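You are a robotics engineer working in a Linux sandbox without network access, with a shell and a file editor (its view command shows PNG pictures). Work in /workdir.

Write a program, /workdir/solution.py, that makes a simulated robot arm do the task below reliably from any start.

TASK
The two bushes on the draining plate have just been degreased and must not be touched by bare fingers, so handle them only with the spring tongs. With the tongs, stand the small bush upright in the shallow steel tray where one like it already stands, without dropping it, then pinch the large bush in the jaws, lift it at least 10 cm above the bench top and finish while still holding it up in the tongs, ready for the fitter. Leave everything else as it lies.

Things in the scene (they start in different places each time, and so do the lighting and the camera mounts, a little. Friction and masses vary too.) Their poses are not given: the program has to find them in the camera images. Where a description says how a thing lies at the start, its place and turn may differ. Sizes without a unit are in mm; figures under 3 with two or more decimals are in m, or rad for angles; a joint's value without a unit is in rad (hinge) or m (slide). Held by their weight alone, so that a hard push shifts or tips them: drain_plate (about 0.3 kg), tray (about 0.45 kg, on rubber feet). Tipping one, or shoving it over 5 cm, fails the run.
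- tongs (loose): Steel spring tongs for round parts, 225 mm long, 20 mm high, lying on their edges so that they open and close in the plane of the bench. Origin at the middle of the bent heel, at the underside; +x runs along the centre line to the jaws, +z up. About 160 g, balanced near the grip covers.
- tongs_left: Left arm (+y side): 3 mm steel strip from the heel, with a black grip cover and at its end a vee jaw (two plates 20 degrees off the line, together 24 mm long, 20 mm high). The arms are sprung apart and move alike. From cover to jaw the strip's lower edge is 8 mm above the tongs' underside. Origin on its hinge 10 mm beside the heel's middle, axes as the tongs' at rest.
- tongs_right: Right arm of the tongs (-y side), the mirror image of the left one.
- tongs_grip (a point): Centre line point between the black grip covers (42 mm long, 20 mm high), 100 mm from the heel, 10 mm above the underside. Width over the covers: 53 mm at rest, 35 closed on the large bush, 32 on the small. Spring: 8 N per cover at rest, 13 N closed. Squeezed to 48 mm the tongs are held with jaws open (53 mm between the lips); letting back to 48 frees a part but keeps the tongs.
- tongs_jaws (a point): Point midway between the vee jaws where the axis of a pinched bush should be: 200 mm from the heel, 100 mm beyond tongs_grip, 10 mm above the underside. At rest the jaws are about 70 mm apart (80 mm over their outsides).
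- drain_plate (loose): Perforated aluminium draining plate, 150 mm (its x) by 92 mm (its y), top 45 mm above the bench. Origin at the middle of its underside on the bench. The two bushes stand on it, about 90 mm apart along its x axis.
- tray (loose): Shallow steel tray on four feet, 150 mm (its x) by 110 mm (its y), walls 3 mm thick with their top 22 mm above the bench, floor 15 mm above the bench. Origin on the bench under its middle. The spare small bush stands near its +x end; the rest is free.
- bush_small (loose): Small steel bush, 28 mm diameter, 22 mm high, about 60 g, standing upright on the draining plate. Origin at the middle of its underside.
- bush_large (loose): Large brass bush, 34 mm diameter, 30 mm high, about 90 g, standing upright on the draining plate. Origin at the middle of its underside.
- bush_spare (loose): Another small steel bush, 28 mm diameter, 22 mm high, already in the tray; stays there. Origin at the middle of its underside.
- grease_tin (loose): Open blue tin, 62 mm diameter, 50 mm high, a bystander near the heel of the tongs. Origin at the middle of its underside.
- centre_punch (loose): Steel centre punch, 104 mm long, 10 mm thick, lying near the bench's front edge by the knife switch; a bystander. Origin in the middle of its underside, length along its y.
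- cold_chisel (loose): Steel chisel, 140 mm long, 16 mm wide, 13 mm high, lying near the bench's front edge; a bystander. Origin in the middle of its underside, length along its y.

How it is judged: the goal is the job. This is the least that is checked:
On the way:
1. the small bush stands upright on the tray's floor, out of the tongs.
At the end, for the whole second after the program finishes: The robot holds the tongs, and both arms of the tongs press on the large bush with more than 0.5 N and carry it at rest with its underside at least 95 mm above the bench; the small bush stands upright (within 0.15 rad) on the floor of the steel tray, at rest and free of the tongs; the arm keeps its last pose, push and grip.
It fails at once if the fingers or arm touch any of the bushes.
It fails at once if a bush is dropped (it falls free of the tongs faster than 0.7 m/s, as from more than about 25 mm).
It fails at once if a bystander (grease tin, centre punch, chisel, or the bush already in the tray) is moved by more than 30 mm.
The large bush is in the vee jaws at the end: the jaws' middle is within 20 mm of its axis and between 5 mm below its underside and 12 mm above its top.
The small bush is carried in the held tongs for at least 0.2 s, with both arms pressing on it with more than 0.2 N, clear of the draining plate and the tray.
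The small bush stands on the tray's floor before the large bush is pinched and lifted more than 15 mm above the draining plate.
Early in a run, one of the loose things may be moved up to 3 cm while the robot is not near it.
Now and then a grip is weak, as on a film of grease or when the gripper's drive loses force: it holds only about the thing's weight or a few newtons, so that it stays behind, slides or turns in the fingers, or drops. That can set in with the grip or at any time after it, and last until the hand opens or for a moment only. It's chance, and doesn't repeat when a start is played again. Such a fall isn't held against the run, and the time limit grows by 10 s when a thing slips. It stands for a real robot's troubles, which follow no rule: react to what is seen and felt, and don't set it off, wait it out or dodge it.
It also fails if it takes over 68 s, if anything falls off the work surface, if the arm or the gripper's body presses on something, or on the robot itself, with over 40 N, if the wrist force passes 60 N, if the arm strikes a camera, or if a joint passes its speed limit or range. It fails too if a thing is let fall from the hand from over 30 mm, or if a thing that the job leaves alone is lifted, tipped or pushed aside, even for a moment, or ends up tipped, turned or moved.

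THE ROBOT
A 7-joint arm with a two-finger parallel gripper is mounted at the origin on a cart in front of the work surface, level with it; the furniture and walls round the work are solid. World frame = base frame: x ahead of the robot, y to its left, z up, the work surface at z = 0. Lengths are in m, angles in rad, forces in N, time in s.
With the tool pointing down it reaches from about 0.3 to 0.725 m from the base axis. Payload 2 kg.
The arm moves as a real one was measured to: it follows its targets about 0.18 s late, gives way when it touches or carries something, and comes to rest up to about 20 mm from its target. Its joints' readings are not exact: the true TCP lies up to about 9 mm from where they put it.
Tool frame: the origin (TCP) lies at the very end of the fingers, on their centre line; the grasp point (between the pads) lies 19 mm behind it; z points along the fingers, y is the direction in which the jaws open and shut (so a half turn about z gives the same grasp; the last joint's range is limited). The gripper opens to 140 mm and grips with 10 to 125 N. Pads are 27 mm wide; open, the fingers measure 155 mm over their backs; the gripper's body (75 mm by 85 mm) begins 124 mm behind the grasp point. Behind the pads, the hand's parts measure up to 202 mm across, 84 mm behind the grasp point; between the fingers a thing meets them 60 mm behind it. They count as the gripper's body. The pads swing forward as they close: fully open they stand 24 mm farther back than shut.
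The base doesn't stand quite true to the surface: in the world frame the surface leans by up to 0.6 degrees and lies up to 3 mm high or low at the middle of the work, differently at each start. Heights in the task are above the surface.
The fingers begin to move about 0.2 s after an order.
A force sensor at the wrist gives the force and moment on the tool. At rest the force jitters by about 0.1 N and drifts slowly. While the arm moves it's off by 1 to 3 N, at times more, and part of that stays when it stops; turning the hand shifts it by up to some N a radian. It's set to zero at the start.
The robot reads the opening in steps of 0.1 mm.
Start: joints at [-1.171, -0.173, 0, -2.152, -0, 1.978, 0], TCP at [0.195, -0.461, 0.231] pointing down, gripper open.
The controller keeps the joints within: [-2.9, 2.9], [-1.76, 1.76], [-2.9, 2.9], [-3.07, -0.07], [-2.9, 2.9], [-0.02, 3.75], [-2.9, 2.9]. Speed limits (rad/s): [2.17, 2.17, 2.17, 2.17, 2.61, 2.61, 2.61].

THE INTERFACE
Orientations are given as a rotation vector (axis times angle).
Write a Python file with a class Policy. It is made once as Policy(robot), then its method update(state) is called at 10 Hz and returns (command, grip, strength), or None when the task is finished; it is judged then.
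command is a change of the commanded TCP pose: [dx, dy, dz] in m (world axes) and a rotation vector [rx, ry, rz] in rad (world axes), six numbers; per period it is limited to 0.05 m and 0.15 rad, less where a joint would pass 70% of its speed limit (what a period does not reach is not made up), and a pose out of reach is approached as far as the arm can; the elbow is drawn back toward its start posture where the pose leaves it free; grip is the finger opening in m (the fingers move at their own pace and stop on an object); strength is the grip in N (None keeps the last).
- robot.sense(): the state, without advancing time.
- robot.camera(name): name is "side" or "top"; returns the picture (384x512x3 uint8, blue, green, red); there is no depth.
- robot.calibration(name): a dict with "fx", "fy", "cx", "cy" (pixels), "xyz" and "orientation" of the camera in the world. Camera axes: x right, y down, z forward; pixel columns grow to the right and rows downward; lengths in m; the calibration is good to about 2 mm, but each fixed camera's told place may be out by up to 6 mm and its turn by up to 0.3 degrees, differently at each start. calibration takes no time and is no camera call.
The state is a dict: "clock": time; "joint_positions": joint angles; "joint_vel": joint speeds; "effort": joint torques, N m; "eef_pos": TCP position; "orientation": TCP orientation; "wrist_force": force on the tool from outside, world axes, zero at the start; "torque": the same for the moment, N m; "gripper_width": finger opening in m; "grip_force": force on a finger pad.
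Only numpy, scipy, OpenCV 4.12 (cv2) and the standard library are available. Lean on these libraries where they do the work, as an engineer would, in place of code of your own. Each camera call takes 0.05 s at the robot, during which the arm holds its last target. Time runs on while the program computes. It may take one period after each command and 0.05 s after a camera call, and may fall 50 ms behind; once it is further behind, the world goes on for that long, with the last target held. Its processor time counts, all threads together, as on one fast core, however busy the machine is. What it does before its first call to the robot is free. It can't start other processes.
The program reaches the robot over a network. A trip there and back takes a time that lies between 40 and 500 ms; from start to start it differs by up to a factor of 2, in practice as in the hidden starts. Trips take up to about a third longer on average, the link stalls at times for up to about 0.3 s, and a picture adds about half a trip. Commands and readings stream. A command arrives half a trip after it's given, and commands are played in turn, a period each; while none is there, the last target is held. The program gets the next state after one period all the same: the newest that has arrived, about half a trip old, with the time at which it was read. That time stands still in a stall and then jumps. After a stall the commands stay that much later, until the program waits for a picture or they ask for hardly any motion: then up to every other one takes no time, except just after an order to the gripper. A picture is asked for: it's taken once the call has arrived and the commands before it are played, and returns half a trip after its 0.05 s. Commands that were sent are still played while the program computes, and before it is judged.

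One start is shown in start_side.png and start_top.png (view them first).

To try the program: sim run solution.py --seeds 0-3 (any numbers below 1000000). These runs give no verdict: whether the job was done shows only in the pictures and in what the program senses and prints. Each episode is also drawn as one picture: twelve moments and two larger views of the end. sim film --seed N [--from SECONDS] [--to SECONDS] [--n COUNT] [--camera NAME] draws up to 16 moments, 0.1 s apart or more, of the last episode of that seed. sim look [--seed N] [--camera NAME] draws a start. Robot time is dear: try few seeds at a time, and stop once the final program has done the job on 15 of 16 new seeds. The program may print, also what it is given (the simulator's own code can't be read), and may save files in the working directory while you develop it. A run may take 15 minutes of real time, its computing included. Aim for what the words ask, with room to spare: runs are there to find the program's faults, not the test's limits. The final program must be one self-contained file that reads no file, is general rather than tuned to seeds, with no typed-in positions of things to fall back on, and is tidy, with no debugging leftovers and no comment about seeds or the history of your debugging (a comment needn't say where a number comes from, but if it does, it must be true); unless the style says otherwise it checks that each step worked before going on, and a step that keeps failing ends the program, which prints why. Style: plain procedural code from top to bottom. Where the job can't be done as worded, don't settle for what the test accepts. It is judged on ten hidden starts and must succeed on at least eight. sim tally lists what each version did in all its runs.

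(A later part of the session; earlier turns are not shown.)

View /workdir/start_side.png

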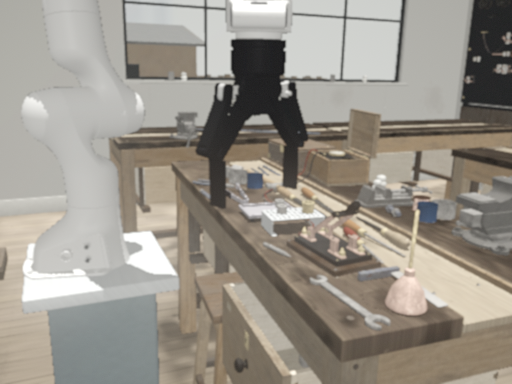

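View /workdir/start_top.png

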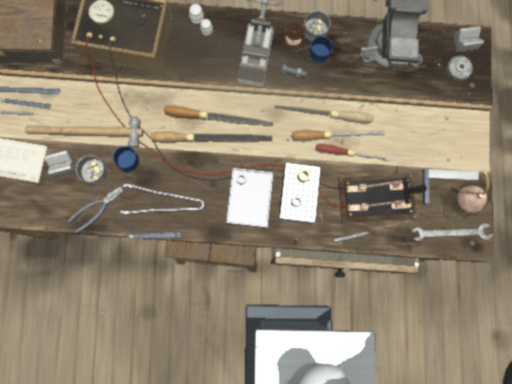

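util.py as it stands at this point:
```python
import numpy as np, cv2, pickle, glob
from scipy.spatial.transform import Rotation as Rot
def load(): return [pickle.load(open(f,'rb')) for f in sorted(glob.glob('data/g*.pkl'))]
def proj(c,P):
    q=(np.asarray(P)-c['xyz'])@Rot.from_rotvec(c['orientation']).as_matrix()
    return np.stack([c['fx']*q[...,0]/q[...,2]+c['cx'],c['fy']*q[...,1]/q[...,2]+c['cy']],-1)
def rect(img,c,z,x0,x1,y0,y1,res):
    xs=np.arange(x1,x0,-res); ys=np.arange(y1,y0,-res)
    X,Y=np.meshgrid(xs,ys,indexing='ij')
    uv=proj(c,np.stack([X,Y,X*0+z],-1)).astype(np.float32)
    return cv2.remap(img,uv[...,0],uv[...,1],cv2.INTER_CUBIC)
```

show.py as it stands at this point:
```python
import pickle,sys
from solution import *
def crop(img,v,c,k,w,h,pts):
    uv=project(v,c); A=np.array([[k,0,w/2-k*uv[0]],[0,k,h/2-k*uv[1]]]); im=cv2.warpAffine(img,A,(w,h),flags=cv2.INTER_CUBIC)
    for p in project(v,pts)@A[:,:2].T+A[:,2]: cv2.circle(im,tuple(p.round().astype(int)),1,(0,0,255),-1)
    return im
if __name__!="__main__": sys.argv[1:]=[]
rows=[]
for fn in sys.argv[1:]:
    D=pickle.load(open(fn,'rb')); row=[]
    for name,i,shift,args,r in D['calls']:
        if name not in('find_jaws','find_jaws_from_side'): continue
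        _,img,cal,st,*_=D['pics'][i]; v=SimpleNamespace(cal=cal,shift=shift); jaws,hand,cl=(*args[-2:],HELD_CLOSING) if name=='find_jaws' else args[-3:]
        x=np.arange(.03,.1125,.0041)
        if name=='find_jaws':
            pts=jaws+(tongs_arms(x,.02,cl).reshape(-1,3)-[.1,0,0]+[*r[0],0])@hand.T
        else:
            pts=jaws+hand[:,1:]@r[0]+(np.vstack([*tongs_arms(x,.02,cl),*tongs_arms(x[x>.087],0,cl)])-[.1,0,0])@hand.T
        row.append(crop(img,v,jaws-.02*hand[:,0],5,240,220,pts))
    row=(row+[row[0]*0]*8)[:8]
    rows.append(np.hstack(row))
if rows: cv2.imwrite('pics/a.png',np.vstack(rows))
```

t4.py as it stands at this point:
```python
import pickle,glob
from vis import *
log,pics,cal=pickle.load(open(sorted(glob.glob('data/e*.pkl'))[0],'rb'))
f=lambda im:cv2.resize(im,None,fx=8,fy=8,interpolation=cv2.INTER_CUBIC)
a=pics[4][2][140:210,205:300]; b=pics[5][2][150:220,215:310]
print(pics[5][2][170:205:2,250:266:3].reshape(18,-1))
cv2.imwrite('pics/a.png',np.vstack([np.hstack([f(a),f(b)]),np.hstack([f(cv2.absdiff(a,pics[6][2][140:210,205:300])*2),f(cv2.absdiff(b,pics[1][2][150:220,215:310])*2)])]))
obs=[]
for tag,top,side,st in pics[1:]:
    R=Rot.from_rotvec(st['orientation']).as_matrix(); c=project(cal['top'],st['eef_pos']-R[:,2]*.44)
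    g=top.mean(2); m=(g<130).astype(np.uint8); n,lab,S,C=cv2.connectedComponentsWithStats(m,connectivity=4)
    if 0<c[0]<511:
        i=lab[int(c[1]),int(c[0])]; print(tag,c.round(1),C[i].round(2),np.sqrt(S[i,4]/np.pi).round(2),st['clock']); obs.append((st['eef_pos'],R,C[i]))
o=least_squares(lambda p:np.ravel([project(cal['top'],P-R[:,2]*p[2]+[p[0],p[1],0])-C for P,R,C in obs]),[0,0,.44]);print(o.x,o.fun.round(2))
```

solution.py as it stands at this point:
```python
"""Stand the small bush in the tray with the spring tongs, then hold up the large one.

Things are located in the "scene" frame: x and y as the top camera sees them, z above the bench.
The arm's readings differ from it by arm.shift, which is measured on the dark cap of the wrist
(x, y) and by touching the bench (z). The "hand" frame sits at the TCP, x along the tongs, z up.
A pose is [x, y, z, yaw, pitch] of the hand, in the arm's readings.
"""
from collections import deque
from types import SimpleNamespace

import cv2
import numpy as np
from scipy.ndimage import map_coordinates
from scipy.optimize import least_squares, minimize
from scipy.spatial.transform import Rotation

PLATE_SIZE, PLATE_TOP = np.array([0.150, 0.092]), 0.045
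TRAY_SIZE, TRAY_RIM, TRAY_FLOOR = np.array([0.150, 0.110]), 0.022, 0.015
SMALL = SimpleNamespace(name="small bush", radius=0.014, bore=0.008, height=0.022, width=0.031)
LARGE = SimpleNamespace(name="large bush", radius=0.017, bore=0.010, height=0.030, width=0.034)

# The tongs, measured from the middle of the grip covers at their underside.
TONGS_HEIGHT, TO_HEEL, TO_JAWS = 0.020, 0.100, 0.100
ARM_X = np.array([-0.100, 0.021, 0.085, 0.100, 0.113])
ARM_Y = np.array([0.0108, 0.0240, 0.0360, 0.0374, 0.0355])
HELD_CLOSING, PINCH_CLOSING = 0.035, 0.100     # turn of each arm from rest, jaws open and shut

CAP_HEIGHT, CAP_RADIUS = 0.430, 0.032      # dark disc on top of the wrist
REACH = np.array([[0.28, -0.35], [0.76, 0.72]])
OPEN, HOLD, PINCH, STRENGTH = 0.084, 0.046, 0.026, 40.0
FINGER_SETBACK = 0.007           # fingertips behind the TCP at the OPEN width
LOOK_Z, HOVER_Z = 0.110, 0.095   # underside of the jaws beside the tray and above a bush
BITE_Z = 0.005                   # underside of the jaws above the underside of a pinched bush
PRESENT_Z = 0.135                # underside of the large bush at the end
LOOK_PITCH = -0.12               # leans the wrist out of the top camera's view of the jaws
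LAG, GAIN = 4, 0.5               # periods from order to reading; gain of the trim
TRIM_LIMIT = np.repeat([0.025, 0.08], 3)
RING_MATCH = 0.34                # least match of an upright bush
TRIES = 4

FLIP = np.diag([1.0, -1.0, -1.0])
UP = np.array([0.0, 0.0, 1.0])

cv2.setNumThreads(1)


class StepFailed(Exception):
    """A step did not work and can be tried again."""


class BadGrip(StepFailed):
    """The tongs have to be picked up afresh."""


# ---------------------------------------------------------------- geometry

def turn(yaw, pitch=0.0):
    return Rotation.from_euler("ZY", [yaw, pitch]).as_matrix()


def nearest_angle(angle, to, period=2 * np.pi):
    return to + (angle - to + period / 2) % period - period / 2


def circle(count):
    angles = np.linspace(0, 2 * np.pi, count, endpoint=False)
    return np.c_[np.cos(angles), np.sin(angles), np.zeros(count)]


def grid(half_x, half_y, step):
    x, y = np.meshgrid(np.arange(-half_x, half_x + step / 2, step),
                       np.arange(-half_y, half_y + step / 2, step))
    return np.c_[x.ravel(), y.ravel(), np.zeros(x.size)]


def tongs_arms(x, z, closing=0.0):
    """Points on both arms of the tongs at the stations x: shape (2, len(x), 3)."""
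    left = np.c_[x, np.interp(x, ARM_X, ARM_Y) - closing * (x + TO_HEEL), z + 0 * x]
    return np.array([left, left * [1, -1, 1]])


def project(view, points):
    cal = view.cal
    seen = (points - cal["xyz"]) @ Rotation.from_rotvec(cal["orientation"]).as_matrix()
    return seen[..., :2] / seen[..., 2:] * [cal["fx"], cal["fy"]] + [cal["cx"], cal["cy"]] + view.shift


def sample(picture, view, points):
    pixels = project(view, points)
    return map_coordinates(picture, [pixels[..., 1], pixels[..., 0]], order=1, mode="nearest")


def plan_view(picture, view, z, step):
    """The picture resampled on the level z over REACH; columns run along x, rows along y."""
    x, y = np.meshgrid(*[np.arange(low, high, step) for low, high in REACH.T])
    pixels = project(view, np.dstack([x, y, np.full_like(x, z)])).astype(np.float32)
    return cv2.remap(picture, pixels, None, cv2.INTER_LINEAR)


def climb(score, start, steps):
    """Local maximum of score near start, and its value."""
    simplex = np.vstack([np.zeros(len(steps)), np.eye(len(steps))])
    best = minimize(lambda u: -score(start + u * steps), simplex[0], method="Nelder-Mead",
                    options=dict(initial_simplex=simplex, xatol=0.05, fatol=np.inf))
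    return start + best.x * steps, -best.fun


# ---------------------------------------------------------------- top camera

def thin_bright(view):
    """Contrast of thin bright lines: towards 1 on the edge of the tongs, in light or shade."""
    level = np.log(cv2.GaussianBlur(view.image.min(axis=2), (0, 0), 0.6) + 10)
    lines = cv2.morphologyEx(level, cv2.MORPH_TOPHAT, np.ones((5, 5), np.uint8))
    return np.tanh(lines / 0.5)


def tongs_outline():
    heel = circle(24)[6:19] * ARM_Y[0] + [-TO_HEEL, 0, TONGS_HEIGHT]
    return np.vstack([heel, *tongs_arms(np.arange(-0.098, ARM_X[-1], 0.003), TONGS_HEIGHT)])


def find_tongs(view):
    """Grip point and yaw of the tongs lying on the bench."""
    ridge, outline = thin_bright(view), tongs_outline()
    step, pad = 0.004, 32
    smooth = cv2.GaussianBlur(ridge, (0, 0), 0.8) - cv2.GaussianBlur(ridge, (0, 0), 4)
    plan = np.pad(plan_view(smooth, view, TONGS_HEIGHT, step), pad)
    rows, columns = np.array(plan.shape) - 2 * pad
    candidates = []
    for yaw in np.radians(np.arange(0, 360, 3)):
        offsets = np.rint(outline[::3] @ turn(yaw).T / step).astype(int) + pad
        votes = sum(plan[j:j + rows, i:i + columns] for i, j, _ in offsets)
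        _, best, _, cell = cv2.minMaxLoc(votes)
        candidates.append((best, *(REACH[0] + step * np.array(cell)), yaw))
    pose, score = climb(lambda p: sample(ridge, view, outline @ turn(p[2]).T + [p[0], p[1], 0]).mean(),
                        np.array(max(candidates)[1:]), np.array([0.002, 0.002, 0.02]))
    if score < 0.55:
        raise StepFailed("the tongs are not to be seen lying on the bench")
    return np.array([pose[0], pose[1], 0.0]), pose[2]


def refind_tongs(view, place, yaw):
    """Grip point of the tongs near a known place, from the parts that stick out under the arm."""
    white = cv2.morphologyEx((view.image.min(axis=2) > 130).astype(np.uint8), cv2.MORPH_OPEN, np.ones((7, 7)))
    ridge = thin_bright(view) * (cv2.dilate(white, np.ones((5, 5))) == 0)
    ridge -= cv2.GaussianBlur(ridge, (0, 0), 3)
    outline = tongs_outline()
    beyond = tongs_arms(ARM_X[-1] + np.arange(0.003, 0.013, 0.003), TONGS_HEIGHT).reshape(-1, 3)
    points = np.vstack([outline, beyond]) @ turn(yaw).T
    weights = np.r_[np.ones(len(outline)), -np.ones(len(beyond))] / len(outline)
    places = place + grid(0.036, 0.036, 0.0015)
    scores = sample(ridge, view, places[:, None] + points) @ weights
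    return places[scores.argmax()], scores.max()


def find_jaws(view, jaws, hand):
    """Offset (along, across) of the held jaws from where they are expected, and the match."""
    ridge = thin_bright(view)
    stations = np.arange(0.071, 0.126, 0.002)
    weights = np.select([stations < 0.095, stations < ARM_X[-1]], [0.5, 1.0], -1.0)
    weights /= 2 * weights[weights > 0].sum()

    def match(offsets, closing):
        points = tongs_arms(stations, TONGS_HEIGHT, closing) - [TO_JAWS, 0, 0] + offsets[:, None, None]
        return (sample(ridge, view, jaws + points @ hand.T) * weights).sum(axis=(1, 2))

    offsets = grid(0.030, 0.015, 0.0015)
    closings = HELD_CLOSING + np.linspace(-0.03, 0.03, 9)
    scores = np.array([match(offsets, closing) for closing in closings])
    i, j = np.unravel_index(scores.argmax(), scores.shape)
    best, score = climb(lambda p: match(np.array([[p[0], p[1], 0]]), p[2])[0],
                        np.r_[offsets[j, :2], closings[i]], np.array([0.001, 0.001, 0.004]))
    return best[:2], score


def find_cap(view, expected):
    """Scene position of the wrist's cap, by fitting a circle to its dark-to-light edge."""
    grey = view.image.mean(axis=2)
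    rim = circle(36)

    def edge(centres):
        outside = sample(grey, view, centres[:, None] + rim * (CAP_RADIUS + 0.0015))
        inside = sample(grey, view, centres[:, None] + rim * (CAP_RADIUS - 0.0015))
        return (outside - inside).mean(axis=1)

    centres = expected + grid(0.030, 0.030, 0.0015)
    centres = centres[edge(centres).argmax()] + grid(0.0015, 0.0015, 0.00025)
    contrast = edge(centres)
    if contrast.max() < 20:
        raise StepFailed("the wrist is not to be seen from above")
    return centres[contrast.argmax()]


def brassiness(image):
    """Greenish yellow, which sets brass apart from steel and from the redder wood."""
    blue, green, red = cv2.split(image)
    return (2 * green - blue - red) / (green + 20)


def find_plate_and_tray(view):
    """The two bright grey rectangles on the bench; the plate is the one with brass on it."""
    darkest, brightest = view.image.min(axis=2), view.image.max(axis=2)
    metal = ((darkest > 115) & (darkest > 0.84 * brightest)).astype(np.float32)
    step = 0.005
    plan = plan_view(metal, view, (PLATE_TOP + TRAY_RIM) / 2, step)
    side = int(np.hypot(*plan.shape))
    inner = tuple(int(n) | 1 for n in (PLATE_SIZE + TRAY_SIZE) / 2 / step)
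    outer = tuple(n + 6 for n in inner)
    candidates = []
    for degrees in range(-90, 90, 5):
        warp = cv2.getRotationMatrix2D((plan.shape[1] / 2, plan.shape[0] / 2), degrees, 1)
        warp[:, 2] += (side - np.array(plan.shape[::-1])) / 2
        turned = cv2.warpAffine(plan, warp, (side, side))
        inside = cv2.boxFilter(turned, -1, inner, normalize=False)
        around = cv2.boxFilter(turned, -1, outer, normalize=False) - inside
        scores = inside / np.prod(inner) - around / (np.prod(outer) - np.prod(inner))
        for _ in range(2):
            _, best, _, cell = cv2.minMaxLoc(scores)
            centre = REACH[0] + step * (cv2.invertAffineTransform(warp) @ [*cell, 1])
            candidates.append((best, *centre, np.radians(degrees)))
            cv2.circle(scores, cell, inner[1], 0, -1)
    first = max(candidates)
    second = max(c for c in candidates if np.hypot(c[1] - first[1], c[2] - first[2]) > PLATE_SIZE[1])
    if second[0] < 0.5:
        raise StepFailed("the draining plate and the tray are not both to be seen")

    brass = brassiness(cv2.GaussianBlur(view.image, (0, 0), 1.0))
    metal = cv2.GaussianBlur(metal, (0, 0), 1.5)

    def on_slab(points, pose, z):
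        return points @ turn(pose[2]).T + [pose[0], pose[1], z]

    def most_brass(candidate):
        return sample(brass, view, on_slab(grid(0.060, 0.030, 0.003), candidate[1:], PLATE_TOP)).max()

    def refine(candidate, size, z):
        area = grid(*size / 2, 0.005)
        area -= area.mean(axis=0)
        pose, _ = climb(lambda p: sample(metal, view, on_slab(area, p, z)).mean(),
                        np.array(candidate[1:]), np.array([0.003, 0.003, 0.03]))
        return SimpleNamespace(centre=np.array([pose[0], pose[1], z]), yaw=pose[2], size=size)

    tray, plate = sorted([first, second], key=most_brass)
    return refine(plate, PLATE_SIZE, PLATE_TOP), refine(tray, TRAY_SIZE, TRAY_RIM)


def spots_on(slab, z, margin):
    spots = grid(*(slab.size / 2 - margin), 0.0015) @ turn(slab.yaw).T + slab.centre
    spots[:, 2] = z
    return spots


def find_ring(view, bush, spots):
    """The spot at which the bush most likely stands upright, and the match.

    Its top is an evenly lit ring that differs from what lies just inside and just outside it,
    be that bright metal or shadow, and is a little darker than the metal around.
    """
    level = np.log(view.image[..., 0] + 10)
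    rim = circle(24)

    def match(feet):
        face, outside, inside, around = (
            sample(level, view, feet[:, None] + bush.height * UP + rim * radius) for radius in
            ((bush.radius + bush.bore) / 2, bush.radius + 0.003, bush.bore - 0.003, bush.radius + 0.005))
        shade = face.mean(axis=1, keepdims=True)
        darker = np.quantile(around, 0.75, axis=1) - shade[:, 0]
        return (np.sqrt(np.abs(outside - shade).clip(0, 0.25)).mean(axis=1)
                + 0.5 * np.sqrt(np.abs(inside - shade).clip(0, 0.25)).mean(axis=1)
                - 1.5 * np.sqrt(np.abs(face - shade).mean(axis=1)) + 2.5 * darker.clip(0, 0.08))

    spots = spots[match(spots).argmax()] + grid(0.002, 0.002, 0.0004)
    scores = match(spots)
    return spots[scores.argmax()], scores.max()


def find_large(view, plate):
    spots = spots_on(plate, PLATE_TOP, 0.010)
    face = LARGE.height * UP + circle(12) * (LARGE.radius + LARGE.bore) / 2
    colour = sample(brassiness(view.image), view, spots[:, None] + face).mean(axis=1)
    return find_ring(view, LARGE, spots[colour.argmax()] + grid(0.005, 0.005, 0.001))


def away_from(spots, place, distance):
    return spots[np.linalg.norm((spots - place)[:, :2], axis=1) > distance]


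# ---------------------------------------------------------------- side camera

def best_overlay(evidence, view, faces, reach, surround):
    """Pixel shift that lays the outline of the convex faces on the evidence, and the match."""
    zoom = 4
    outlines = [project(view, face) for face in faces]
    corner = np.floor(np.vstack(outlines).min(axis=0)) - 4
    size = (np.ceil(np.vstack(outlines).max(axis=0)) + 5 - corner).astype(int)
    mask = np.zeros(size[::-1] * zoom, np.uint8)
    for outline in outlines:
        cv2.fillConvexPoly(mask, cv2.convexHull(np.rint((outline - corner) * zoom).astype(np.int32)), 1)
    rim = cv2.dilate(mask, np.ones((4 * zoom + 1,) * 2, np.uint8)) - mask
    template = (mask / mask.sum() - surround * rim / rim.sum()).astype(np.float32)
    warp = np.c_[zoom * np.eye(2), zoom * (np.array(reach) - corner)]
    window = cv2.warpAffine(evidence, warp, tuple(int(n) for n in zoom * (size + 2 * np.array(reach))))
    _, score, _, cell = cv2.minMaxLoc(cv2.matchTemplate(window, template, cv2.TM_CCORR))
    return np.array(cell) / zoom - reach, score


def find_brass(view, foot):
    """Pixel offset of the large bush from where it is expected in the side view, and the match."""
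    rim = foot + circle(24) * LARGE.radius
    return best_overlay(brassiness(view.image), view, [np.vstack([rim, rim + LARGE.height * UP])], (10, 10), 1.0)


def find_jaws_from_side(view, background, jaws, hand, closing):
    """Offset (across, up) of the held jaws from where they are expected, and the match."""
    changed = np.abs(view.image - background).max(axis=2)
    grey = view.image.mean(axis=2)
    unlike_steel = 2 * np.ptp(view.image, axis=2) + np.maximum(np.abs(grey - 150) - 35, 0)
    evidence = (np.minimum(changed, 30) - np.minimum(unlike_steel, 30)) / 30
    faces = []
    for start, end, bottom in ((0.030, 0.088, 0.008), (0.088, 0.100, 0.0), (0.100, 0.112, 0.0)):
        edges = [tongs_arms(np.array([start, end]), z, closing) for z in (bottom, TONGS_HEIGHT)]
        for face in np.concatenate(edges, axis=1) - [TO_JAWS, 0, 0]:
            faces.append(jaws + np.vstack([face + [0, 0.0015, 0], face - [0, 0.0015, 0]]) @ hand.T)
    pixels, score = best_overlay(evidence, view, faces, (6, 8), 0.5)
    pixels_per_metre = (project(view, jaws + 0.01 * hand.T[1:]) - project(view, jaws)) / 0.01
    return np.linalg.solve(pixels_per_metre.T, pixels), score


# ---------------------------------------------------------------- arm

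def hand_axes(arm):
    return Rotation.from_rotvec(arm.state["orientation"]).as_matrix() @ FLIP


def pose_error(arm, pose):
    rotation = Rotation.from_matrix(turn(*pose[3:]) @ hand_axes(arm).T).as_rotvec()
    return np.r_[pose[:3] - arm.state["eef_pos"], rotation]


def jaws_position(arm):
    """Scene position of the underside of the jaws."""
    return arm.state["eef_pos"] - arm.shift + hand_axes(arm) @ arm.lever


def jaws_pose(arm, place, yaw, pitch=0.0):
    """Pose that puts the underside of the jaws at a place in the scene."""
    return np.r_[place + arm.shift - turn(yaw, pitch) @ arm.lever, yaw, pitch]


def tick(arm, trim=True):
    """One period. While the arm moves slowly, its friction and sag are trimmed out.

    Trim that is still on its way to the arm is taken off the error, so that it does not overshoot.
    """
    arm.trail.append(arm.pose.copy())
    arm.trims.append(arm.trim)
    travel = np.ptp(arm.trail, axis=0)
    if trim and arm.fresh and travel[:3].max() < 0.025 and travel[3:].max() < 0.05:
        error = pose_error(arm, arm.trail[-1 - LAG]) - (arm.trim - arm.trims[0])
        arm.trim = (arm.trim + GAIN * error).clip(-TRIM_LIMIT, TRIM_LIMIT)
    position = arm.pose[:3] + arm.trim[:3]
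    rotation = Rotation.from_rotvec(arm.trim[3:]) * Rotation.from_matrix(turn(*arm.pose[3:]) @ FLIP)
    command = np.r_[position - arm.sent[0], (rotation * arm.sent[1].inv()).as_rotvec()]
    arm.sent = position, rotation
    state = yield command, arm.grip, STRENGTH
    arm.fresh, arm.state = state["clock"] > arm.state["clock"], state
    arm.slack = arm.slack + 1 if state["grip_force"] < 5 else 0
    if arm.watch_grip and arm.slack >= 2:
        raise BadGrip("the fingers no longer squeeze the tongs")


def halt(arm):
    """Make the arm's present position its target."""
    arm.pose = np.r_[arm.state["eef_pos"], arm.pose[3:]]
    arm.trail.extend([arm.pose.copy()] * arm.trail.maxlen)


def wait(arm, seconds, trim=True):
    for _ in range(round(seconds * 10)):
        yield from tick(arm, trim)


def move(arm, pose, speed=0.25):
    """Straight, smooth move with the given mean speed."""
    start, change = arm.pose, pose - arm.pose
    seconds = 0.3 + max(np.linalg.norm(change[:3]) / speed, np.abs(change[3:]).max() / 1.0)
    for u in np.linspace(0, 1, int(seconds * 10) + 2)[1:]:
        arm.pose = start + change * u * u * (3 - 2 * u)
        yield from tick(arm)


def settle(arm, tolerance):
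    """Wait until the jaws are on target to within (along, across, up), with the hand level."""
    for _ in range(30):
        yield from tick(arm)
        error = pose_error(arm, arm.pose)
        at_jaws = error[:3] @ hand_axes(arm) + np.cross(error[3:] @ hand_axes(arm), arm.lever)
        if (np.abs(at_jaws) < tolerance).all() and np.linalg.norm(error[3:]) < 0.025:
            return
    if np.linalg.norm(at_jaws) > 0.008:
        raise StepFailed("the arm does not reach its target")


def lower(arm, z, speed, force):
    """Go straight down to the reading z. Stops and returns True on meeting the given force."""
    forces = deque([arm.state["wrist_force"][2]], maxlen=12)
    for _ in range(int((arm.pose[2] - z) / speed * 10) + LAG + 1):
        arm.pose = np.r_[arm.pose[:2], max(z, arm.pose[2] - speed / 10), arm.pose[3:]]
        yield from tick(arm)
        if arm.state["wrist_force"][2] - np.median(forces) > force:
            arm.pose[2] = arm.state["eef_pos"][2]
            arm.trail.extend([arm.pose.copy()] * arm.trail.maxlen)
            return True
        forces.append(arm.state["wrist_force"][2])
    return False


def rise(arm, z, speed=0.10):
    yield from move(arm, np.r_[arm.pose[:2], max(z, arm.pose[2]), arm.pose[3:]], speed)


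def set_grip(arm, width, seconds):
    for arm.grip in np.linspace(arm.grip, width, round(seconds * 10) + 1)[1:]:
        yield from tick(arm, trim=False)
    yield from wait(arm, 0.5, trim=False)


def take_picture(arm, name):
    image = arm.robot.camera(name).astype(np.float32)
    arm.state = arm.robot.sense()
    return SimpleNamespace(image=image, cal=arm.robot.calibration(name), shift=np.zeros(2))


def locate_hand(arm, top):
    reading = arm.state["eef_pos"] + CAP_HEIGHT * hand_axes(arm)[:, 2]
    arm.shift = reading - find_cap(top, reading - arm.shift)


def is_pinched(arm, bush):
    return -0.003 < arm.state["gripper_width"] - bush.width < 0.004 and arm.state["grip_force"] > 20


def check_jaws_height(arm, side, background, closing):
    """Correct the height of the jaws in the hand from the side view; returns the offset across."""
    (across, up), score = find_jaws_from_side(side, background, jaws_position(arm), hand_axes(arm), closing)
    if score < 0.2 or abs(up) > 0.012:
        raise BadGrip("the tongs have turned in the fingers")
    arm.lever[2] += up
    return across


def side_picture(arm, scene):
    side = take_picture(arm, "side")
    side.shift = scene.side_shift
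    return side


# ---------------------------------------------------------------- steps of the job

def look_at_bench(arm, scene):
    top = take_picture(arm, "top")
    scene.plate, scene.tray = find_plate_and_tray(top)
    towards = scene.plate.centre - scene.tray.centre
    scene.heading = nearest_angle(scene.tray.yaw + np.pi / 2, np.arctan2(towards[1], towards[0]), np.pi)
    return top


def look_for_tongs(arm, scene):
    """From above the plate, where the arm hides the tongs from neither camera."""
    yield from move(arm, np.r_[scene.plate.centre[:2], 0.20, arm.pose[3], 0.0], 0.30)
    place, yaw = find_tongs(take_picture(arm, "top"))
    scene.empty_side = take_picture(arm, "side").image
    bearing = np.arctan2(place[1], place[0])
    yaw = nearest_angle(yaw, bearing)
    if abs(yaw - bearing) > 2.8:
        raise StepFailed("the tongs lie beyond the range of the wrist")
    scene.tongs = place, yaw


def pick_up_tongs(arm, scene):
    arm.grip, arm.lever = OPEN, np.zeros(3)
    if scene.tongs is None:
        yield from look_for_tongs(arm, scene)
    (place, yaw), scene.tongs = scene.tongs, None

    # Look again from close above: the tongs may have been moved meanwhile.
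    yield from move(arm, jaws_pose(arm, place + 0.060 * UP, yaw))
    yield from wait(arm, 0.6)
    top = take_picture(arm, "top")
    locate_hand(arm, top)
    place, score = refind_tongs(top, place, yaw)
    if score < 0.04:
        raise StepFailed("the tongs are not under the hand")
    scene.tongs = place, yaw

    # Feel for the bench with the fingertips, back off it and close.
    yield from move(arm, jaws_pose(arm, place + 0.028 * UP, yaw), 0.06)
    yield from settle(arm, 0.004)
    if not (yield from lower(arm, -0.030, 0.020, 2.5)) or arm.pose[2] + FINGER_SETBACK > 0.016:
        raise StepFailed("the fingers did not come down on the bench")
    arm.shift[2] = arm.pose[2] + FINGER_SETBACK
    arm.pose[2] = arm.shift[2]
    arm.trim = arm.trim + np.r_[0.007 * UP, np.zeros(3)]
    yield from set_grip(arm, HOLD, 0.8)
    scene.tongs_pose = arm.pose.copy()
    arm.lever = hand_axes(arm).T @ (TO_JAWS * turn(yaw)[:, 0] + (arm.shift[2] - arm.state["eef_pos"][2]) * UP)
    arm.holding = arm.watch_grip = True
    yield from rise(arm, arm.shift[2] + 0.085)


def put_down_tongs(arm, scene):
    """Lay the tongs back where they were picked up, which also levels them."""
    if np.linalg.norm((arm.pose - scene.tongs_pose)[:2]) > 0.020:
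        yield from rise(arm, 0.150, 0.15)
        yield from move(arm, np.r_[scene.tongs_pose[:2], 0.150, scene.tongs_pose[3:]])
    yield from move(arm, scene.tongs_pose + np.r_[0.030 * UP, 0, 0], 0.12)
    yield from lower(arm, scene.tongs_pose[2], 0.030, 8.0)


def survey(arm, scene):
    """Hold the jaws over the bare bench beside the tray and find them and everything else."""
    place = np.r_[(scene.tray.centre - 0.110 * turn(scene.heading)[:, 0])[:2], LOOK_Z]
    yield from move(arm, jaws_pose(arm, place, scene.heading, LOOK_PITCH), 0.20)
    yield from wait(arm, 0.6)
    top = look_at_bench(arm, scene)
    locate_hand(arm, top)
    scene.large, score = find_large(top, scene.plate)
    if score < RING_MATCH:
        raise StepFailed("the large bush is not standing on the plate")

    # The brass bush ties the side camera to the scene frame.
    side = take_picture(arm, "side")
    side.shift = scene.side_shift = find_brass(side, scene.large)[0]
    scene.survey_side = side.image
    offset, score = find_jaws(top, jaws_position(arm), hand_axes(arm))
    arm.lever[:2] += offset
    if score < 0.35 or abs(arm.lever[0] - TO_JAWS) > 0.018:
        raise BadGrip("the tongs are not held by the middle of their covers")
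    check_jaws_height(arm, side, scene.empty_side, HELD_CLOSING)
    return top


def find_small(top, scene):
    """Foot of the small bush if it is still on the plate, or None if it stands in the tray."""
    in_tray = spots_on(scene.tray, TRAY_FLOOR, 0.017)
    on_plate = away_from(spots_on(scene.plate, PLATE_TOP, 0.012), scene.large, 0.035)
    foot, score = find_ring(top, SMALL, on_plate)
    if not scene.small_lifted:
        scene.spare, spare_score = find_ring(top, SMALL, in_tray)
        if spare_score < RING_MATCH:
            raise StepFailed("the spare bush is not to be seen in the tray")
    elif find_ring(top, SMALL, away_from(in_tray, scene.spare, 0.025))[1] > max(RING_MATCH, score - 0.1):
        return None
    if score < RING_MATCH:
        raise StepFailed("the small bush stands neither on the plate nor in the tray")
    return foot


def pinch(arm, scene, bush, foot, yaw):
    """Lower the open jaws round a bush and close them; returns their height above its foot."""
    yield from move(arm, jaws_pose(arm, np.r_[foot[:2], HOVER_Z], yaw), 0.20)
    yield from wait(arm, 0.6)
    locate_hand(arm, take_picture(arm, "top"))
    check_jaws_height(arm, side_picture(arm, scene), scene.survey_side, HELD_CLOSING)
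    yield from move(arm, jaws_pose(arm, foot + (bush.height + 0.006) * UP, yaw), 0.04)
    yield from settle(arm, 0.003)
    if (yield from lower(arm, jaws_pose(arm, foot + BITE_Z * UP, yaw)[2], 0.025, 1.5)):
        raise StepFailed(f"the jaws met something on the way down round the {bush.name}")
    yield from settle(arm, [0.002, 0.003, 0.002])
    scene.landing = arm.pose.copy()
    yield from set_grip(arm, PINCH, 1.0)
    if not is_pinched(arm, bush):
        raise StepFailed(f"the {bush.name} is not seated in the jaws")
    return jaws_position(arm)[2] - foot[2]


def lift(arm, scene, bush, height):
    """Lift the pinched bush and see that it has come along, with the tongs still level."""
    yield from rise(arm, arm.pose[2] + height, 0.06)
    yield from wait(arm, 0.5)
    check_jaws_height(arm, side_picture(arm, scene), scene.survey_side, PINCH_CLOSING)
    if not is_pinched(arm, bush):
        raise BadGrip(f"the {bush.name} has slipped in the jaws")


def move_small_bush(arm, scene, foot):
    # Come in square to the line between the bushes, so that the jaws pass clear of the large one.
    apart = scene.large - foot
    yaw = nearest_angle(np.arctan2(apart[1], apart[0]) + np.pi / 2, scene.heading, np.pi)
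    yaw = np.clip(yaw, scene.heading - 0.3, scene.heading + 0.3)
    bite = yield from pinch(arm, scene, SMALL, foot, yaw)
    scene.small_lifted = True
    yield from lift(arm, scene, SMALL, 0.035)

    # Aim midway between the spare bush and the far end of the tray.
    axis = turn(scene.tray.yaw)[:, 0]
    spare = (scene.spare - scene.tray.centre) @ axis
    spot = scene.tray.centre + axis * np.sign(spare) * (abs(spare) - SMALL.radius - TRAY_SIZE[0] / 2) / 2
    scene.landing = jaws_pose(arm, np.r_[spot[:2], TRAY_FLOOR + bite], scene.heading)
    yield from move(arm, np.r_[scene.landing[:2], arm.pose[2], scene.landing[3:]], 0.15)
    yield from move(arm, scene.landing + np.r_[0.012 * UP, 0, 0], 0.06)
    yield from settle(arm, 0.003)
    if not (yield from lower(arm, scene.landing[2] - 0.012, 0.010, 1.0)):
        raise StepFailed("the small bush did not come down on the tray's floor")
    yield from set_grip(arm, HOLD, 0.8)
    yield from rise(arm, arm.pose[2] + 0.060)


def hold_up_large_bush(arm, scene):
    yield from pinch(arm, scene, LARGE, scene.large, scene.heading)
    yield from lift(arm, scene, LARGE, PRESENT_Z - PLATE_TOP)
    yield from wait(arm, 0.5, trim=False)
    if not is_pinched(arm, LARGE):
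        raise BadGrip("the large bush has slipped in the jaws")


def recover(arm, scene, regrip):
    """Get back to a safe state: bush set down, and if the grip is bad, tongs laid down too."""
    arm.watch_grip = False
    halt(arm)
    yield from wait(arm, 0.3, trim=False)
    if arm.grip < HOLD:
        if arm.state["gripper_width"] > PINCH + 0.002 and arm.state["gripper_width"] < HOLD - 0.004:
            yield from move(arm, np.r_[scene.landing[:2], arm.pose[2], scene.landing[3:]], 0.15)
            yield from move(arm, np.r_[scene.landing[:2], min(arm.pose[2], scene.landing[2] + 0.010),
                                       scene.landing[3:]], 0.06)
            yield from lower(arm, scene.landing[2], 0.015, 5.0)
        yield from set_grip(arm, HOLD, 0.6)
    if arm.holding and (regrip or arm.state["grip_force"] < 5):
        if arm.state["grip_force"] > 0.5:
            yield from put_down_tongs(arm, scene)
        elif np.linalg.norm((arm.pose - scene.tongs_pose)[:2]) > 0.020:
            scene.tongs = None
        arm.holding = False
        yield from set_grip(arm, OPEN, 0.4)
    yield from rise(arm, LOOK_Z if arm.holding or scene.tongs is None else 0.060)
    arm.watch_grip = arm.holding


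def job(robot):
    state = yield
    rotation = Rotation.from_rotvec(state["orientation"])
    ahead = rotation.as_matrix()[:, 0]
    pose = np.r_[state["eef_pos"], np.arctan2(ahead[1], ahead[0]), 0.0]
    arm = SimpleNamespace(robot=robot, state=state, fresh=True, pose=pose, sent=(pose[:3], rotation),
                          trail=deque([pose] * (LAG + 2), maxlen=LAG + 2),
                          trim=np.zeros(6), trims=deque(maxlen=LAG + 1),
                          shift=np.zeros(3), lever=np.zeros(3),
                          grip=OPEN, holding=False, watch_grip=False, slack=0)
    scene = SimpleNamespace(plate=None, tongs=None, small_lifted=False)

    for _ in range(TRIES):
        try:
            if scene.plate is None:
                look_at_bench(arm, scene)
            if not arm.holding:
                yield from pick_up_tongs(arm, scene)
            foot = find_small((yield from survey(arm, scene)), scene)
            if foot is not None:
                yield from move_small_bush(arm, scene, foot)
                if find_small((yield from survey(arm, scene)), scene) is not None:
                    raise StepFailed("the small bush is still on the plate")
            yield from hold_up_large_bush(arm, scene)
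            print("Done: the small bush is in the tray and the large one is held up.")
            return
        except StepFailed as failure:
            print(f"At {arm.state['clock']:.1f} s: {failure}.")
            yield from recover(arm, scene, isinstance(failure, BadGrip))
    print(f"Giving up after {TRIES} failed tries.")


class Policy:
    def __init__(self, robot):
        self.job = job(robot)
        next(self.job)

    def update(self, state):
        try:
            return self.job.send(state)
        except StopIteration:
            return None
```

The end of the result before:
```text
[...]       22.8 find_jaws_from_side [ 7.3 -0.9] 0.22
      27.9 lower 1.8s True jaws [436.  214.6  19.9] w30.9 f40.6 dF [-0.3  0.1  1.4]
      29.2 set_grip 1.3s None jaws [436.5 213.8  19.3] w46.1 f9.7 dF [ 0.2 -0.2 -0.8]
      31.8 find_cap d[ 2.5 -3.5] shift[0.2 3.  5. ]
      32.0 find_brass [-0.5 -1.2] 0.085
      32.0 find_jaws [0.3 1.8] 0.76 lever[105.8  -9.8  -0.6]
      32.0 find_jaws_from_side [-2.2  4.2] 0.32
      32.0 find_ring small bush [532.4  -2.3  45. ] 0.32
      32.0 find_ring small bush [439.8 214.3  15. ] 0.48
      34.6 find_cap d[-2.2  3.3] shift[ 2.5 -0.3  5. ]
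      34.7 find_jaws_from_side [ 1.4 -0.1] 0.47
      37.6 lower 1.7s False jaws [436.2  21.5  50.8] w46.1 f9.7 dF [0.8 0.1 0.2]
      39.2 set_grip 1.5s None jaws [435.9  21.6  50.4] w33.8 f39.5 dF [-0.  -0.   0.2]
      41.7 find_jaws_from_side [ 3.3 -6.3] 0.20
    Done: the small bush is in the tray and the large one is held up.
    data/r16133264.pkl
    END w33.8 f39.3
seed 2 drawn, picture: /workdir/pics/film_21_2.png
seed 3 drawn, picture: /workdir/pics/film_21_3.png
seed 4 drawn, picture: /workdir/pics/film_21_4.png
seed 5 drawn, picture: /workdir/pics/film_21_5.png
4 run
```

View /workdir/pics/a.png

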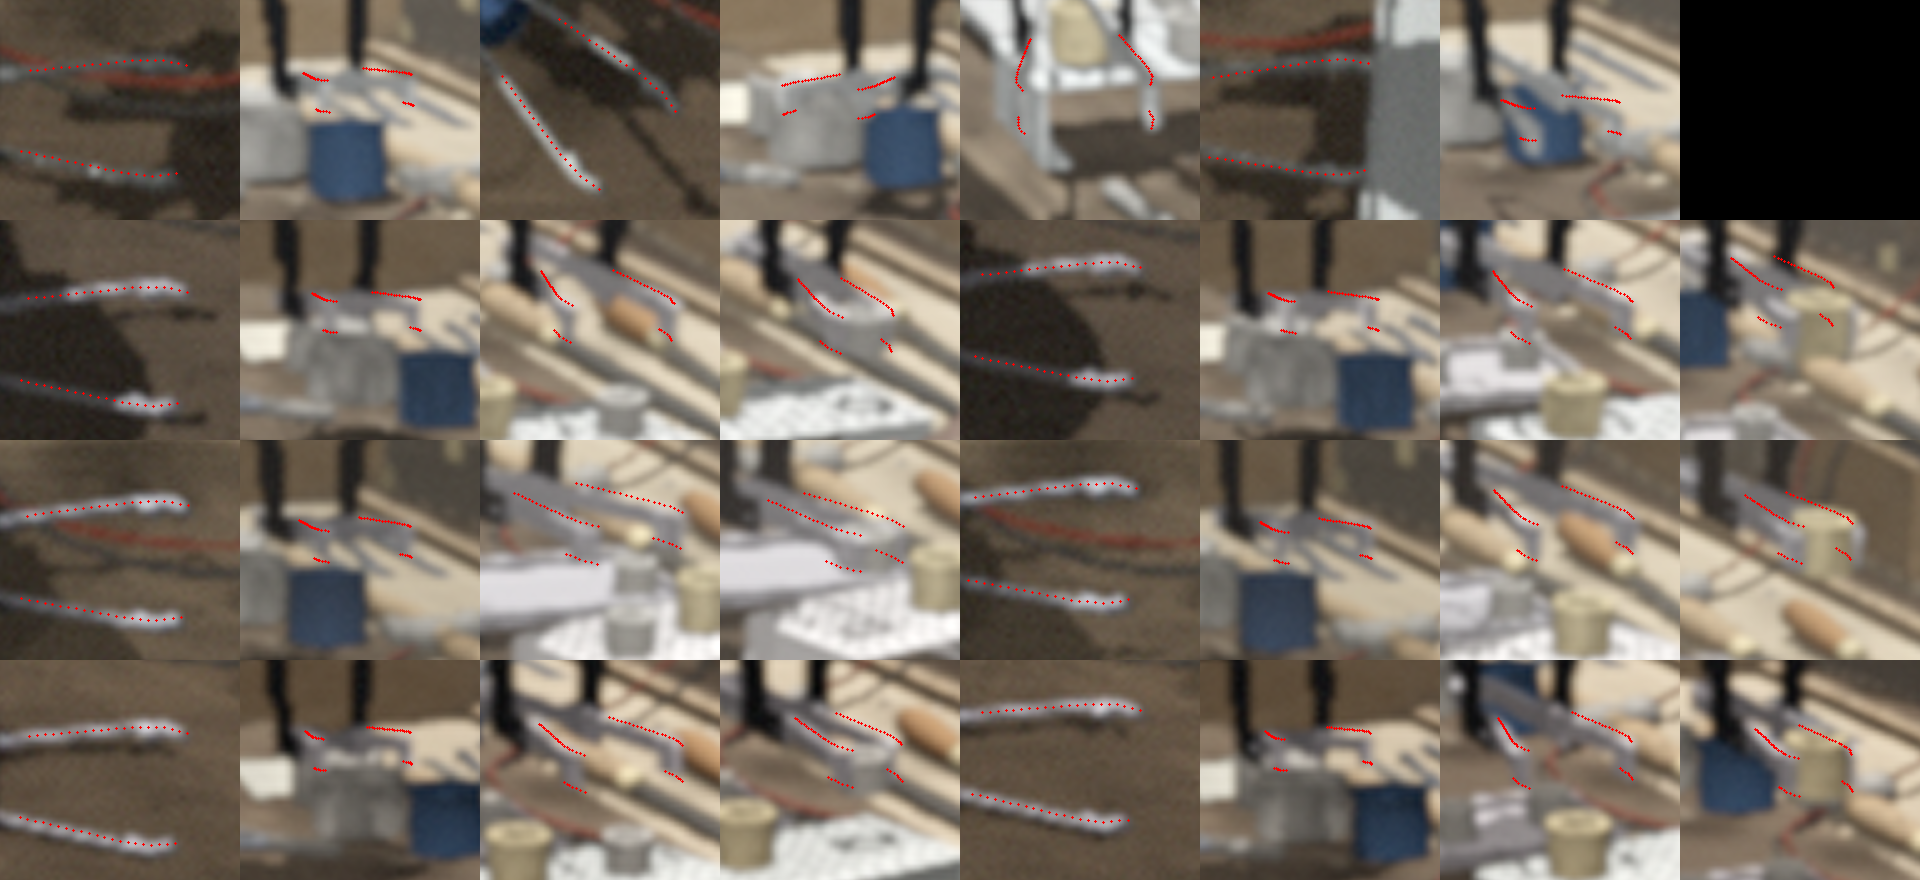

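```bash
cd /workdir; python3 - <<'E'
s=open('solution.py').read()
def between(a,b,new):
    global s
    i=s.index(a); j=s.index(b,i); s=s[:i]+new+s[j:]
def rep(a,b):
    global s
    assert a in s,a
    s=s.replace(a,b)
between('CAP_HEIGHT, CAP_RADIUS','REACH =','''CAP_PLACE, CAP_RADIUS = np.array([0.0105, 0.0, 0.430]), 0.032   # dark disc on top of the wrist
''')
rep('''    reading = arm.state["eef_pos"] + CAP_HEIGHT * hand_axes(arm)[:, 2]
''','''    wrist = hand_axes(arm) @ turn(arm.state["joint_positions"][6])
    reading = arm.state["eef_pos"] + wrist @ CAP_PLACE
''')
between('def find_plate_and_tray(','def spots_on(','''def bare_metal(view):
    """1 where the picture is grey or white, even in shade, and 0 on wood."""
    darkest, brightest = view.image.min(axis=2), view.image.max(axis=2)
    return ((darkest > 85) & (darkest > 0.84 * brightest)).astype(np.float32)


def on_slab(slab, points):
    return slab.centre + points @ turn(slab.yaw).T


def refind_slab(view, slab):
    """The plate or the tray, near where it was last seen."""
    metal = cv2.GaussianBlur(bare_metal(view), (0, 0), 1.5)
    points = grid(*(slab.size / 2 + 0.012), 0.008)
    points -= points.mean(axis=0)
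    inside = (np.abs(points[:, :2]) < slab.size / 2).all(axis=1)
    weights = np.where(inside, 1 / inside.sum(), -0.5 / (~inside).sum())

    def match(centres, yaw):
        return sample(metal, view, centres[:, None] + points @ turn(yaw).T) @ weights

    centres = slab.centre + grid(0.036, 0.036, 0.006)
    start = centres[match(centres, slab.yaw).argmax()]
    (x, y, yaw), score = climb(lambda p: match(np.array([[p[0], p[1], start[2]]]), p[2])[0],
                               np.r_[start[:2], slab.yaw], np.array([0.003, 0.003, 0.05]))
    if score < 0.6:
        raise StepFailed(f"the {slab.name} is not to be seen")
    return SimpleNamespace(name=slab.name, size=slab.size, centre=np.array([x, y, start[2]]), yaw=yaw)


def find_plate_and_tray(view):
    """The two bright grey rectangles on the bench; the plate is the one with brass on it."""
    step = 0.005
    plan = plan_view(bare_metal(view), view, (PLATE_TOP + TRAY_RIM) / 2, step)
    side = int(np.hypot(*plan.shape))
    inner = tuple(int(n) | 1 for n in (PLATE_SIZE + TRAY_SIZE) / 2 / step)
    outer = tuple(n + 6 for n in inner)
    candidates = []
    for degrees in range(-90, 90, 5):
        warp = cv2.getRotationMatrix2D((plan.shape[1] / 2, plan.shape[0] / 2), degrees, 1)
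        warp[:, 2] += (side - np.array(plan.shape[::-1])) / 2
        turned = cv2.warpAffine(plan, warp, (side, side))
        inside = cv2.boxFilter(turned, -1, inner, normalize=False)
        around = cv2.boxFilter(turned, -1, outer, normalize=False) - inside
        scores = inside / np.prod(inner) - around / (np.prod(outer) - np.prod(inner))
        for _ in range(2):
            _, best, _, cell = cv2.minMaxLoc(scores)
            centre = REACH[0] + step * (cv2.invertAffineTransform(warp) @ [*cell, 1])
            candidates.append(SimpleNamespace(score=best, centre=np.r_[centre, PLATE_TOP], yaw=np.radians(degrees)))
            cv2.circle(scores, cell, inner[1], 0, -1)
    candidates.sort(key=lambda slab: -slab.score)
    first = candidates[0]
    second = next(slab for slab in candidates if np.linalg.norm(slab.centre - first.centre) > PLATE_SIZE[1])

    brass = brassiness(cv2.GaussianBlur(view.image, (0, 0), 1.0))
    middle = grid(0.060, 0.030, 0.003)
    tray, plate = sorted([first, second], key=lambda slab: sample(brass, view, on_slab(slab, middle)).max())
    plate.name, plate.size = "draining plate", PLATE_SIZE
    tray.name, tray.size, tray.centre[2] = "tray", TRAY_SIZE, TRAY_RIM
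    return refind_slab(view, plate), refind_slab(view, tray)


''')
rep("    spots = grid(*(slab.size / 2 - margin), 0.0015) @ turn(slab.yaw).T + slab.centre\n","    spots = on_slab(slab, grid(*(slab.size / 2 - margin), 0.0015))\n")
between('def find_jaws_from_side(','# ---------------------------------------------------------------- arm','''def find_jaws_from_side(view, background, jaws, hand, bush=None):
    """Offset (across, up) of the held jaws, with any bush in them, from where they are expected.

    They are told from the rest by differing from the background and having the metal's colour.
    """
    blue, _, red = cv2.split(view.image)
    changed = np.abs(view.image - background).max(axis=2)
    wrong_colour = np.maximum(np.abs(view.image.mean(axis=2) - 155) - 50, 0)
    if bush is not LARGE:
        wrong_colour += 2 * np.maximum(np.abs(blue - red - 6) - 12, 0)
    evidence = (np.minimum(changed, 25) - np.minimum(wrong_colour, 25)) / 25

    faces = []
    closing = HELD_CLOSING if bush is None else PINCH_CLOSING
    for start, end, bottom in ((0.030, 0.088, 0.008), (0.088, 0.100, 0.0), (0.100, 0.112, 0.0)):
        edges = [tongs_arms(np.array([start, end]), z, closing) for z in (bottom, TONGS_HEIGHT)]
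        for face in np.concatenate(edges, axis=1) - [TO_JAWS, 0, 0]:
            faces.append(np.vstack([face + [0, 0.0015, 0], face - [0, 0.0015, 0]]))
    if bush is not None:
        faces.append(cylinder(bush) - BITE_Z * UP)
    pixels, score = best_overlay(evidence, view, [jaws + face @ hand.T for face in faces], (6, 8), 0.5)
    pixels_per_metre = (project(view, jaws + 0.01 * hand.T[1:]) - project(view, jaws)) / 0.01
    return np.linalg.solve(pixels_per_metre.T, pixels), score


''')
between('    rim = foot + circle(24) * LARGE.radius','def find_jaws_from_side','''    return best_overlay(brassiness(view.image), view, [foot + cylinder(LARGE)], (10, 10), 1.0)


''')
rep('def tongs_arms(','''def cylinder(bush):
    rim = circle(24) * bush.radius
    return np.vstack([rim, rim + bush.height * UP])


def tongs_arms(''')
open('solution.py','w').write(s)
E
cat > t8.py <<'E'
import pickle,sys,time
from solution import *
from util import load
from show import crop
np.set_printoptions(precision=1,suppress=True,linewidth=220)
V=lambda im,c,s=np.zeros(2):SimpleNamespace(image=im.astype(np.float32),cal=c,shift=s)
import solution
cl=solution.climb; S=[]
def c2(*a):
    r=cl(*a); S.append(round(r[1],2)); return r
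solution.climb=c2
for d in load():
    pl,tr=find_plate_and_tray(V(d['top'],d['top_cal'])); print(pl.centre[:2]*1e3,tr.centre[:2]*1e3,np.array([pl.yaw,tr.yaw])*100,S[-2:])
ims=[]
for fn in open('runs.txt').read().split():
    D=pickle.load(open(fn,'rb')); print(fn)
    p=D['pics'][0]; pl,tr=find_plate_and_tray(V(p[1],p[2]))
    sides=[i for i,p in enumerate(D['pics']) if p[0]=='side']; bg=D['pics'][sides[0]][1].astype(np.float32); sv=None; prev=None
    for name,i,shift,args,r in D['calls']:
        p=D['pics'][i]
        if name=='find_jaws':
            t=time.process_time();a,b=refind_slab(V(p[1],p[2]),pl),refind_slab(V(p[1],p[2]),tr); print('  slab',(a.centre-pl.centre)*1e3,(b.centre-tr.centre)*1e3,S[-2:],round(time.process_time()-t,2))
        if name=='refind_tongs':
            ims.append(crop(p[1],V(p[1],p[2]),r[0],3,380,300,r[0]+tongs_outline()@turn(args[-1]).T))
        if name=='find_jaws_from_side':
            w=p[3]['gripper_width']; bush=None if w>.04 else SMALL if w<.0325 else LARGE
            q=find_jaws_from_side(V(p[1],p[2],shift),bg if prev=='find_jaws' else sv,args[-3],args[-2],bush)
            if prev=='find_jaws': sv=p[1].astype(np.float32)
            print('     side',prev,r[0]*1e3,round(r[1],2),'->',q[0]*1e3,round(q[1],2))
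        prev=name
cv2.imwrite('pics/a.png',np.hstack(ims))
E
grep -o 'data/r.*pkl' out.txt > runs.txt; python3 t8.py
```

View /workdir/pics/a.png

```text
[477.5  36.2] [529.4 187.6] [-22.8   5. ] [np.float64(0.8), np.float64(0.88)]
[519.3  37.2] [532.3 214.5] [-14.1  -1.2] [np.float64(0.81), np.float64(0.9)]
[476.8  20.8] [524.4 194.6] [-13. -11.] [np.float64(0.8), np.float64(0.89)]
[484.7   7.2] [472.8 226. ] [ 2.8 -8.3] [np.float64(0.82), np.float64(0.89)]
[512.2  27.7] [527.  214.3] [23.8 -8.3] [np.float64(0.83), np.float64(0.9)]
[468.6  19.2] [458.2 212.9] [ 15.6 -11.2] [np.float64(0.84), np.float64(0.9)]
[486.8  58.2] [545.3 261.4] [-33.2  -4. ] [np.float64(0.84), np.float64(0.88)]
[528.6  47.3] [467.  228.9] [20.7  7.8] [np.float64(0.82), np.float64(0.9)]
[481.   61.6] [534.9 209.8] [19.5 -2.3] [np.float64(0.83), np.float64(0.88)]
[483.8  56. ] [486.  186.5] [ -8.9 -10.2] [np.float64(0.82), np.float64(0.89)]
[520.6  31.1] [462.9 213.7] [-17.9   8. ] [np.float64(0.79), np.float64(0.88)]
[509.2  30.8] [504.3 190.1] [-9.2 -9.3] [np.float64(0.82), np.float64(0.89)]
[504.1  61.1] [534.2 202.4] [ 1.8 -8.6] [np.float64(0.8), np.float64(0.9)]
[493.1  33.6] [491.8 206.5] [35.7 -1.5] [np.float64(0.77), np.float64(0.85)]
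data/r16134276.pkl
  slab [0.4 0.2 0. ] [ 2.3 -0.6  0. ] [np.float64(0.8), np.float64(0.9)] 0.1
     side find_jaws [-2.4  3.4] 0.53 -> [-1.5  3.3] 0.68
  slab [ 0.3 -0.   0. ] [-0.4 -1.7  0. ] [np.float64(0.8), np.float64(0.91)] 0.1
     side find_jaws [-0.9 -0.9] 0.61 -> [-2.8 -0.1] 0.71
     side find_cap [1.1 0.5] 0.66 -> [ 1.7 -0.1] 0.73
  slab [0.2 0.2 0. ] [2.  0.1 0. ] [np.float64(0.8), np.float64(0.9)] 0.08
     side find_jaws [ -0.7 -14.8] 0.5 -> [ -0.7 -15.6] 0.67
data/r16133288.pkl
  slab [ 0. -0.  0.] [ 0.2 -0.1  0. ] [np.float64(0.81), np.float64(0.89)] 0.07
     side find_jaws [2.5 1.6] 0.51 -> [1.7 2.4] 0.68
     side find_cap [1.3 2. ] 0.47 -> [1.3 2. ] 0.68
     side find_jaws_from_side [ 3.8 -3.6] 0.41 -> [ 2.9 -0.8] 0.71
  slab [ 0.1 -0.1  0. ] [ 0.6 -0.1  0. ] [np.float64(0.81), np.float64(0.89)] 0.07
     side find_jaws [0.9 1.6] 0.51 -> [0.  1.6] 0.67
     side find_cap [-0.8  2.1] 0.45 -> [-1.5  2.1] 0.67
     side find_jaws_from_side [-9.7  9.8] 0.28 -> [ 0.7 -0. ] 0.67
data/r16141119.pkl
  slab [0.3 0.  0. ] [ 0.1 -0.   0. ] [np.float64(0.82), np.float64(0.9)] 0.07
     side find_jaws [-4.4 -3. ] 0.45 -> [-5.2 -3. ] 0.67
     side find_cap [0.7 4. ] 0.49 -> [-0.1  4.1] 0.63
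     side find_jaws_from_side [ 1.8 -1.7] 0.38 -> [ 1.8 -4.5] 0.5
  slab [ 0.2 -0.   0. ] [ 0.2 -0.1  0. ] [np.float64(0.82), np.float64(0.9)] 0.07
     side find_jaws [-4.4 -3.8] 0.3 -> [-4.4 -1.4] 0.5
     side find_cap [0.6 4.2] 0.4 -> [0.6 4.2] 0.57
     side find_jaws_from_side [0.7 1.3] 0.32 -> [8.2 0.1] 0.73
data/r16133264.pkl
  slab [ 0.3 -0.1  0. ] [-0.  0.  0.] [np.float64(0.83), np.float64(0.9)] 0.07
     side find_jaws [-2.2  4.2] 0.31 -> [-3.1  3.4] 0.53
     side find_cap [ 5.8 -2.6] 0.3 -> [ 4.4 -1.8] 0.53
     side find_jaws_from_side [ 7.3 -0.9] 0.22 -> [4.4 0.9] 0.51
  slab [ 0.2 -0.1  0. ] [ 0.6 -0.3  0. ] [np.float64(0.83), np.float64(0.88)] 0.07
     side find_jaws [-2.2  4.2] 0.32 -> [-3.1  4.2] 0.54
     side find_cap [ 1.4 -0.1] 0.47 -> [ 1.4 -0.1] 0.76
     side find_jaws_from_side [ 3.3 -6.3] 0.2 -> [ 3.4 -3.6] 0.73
```

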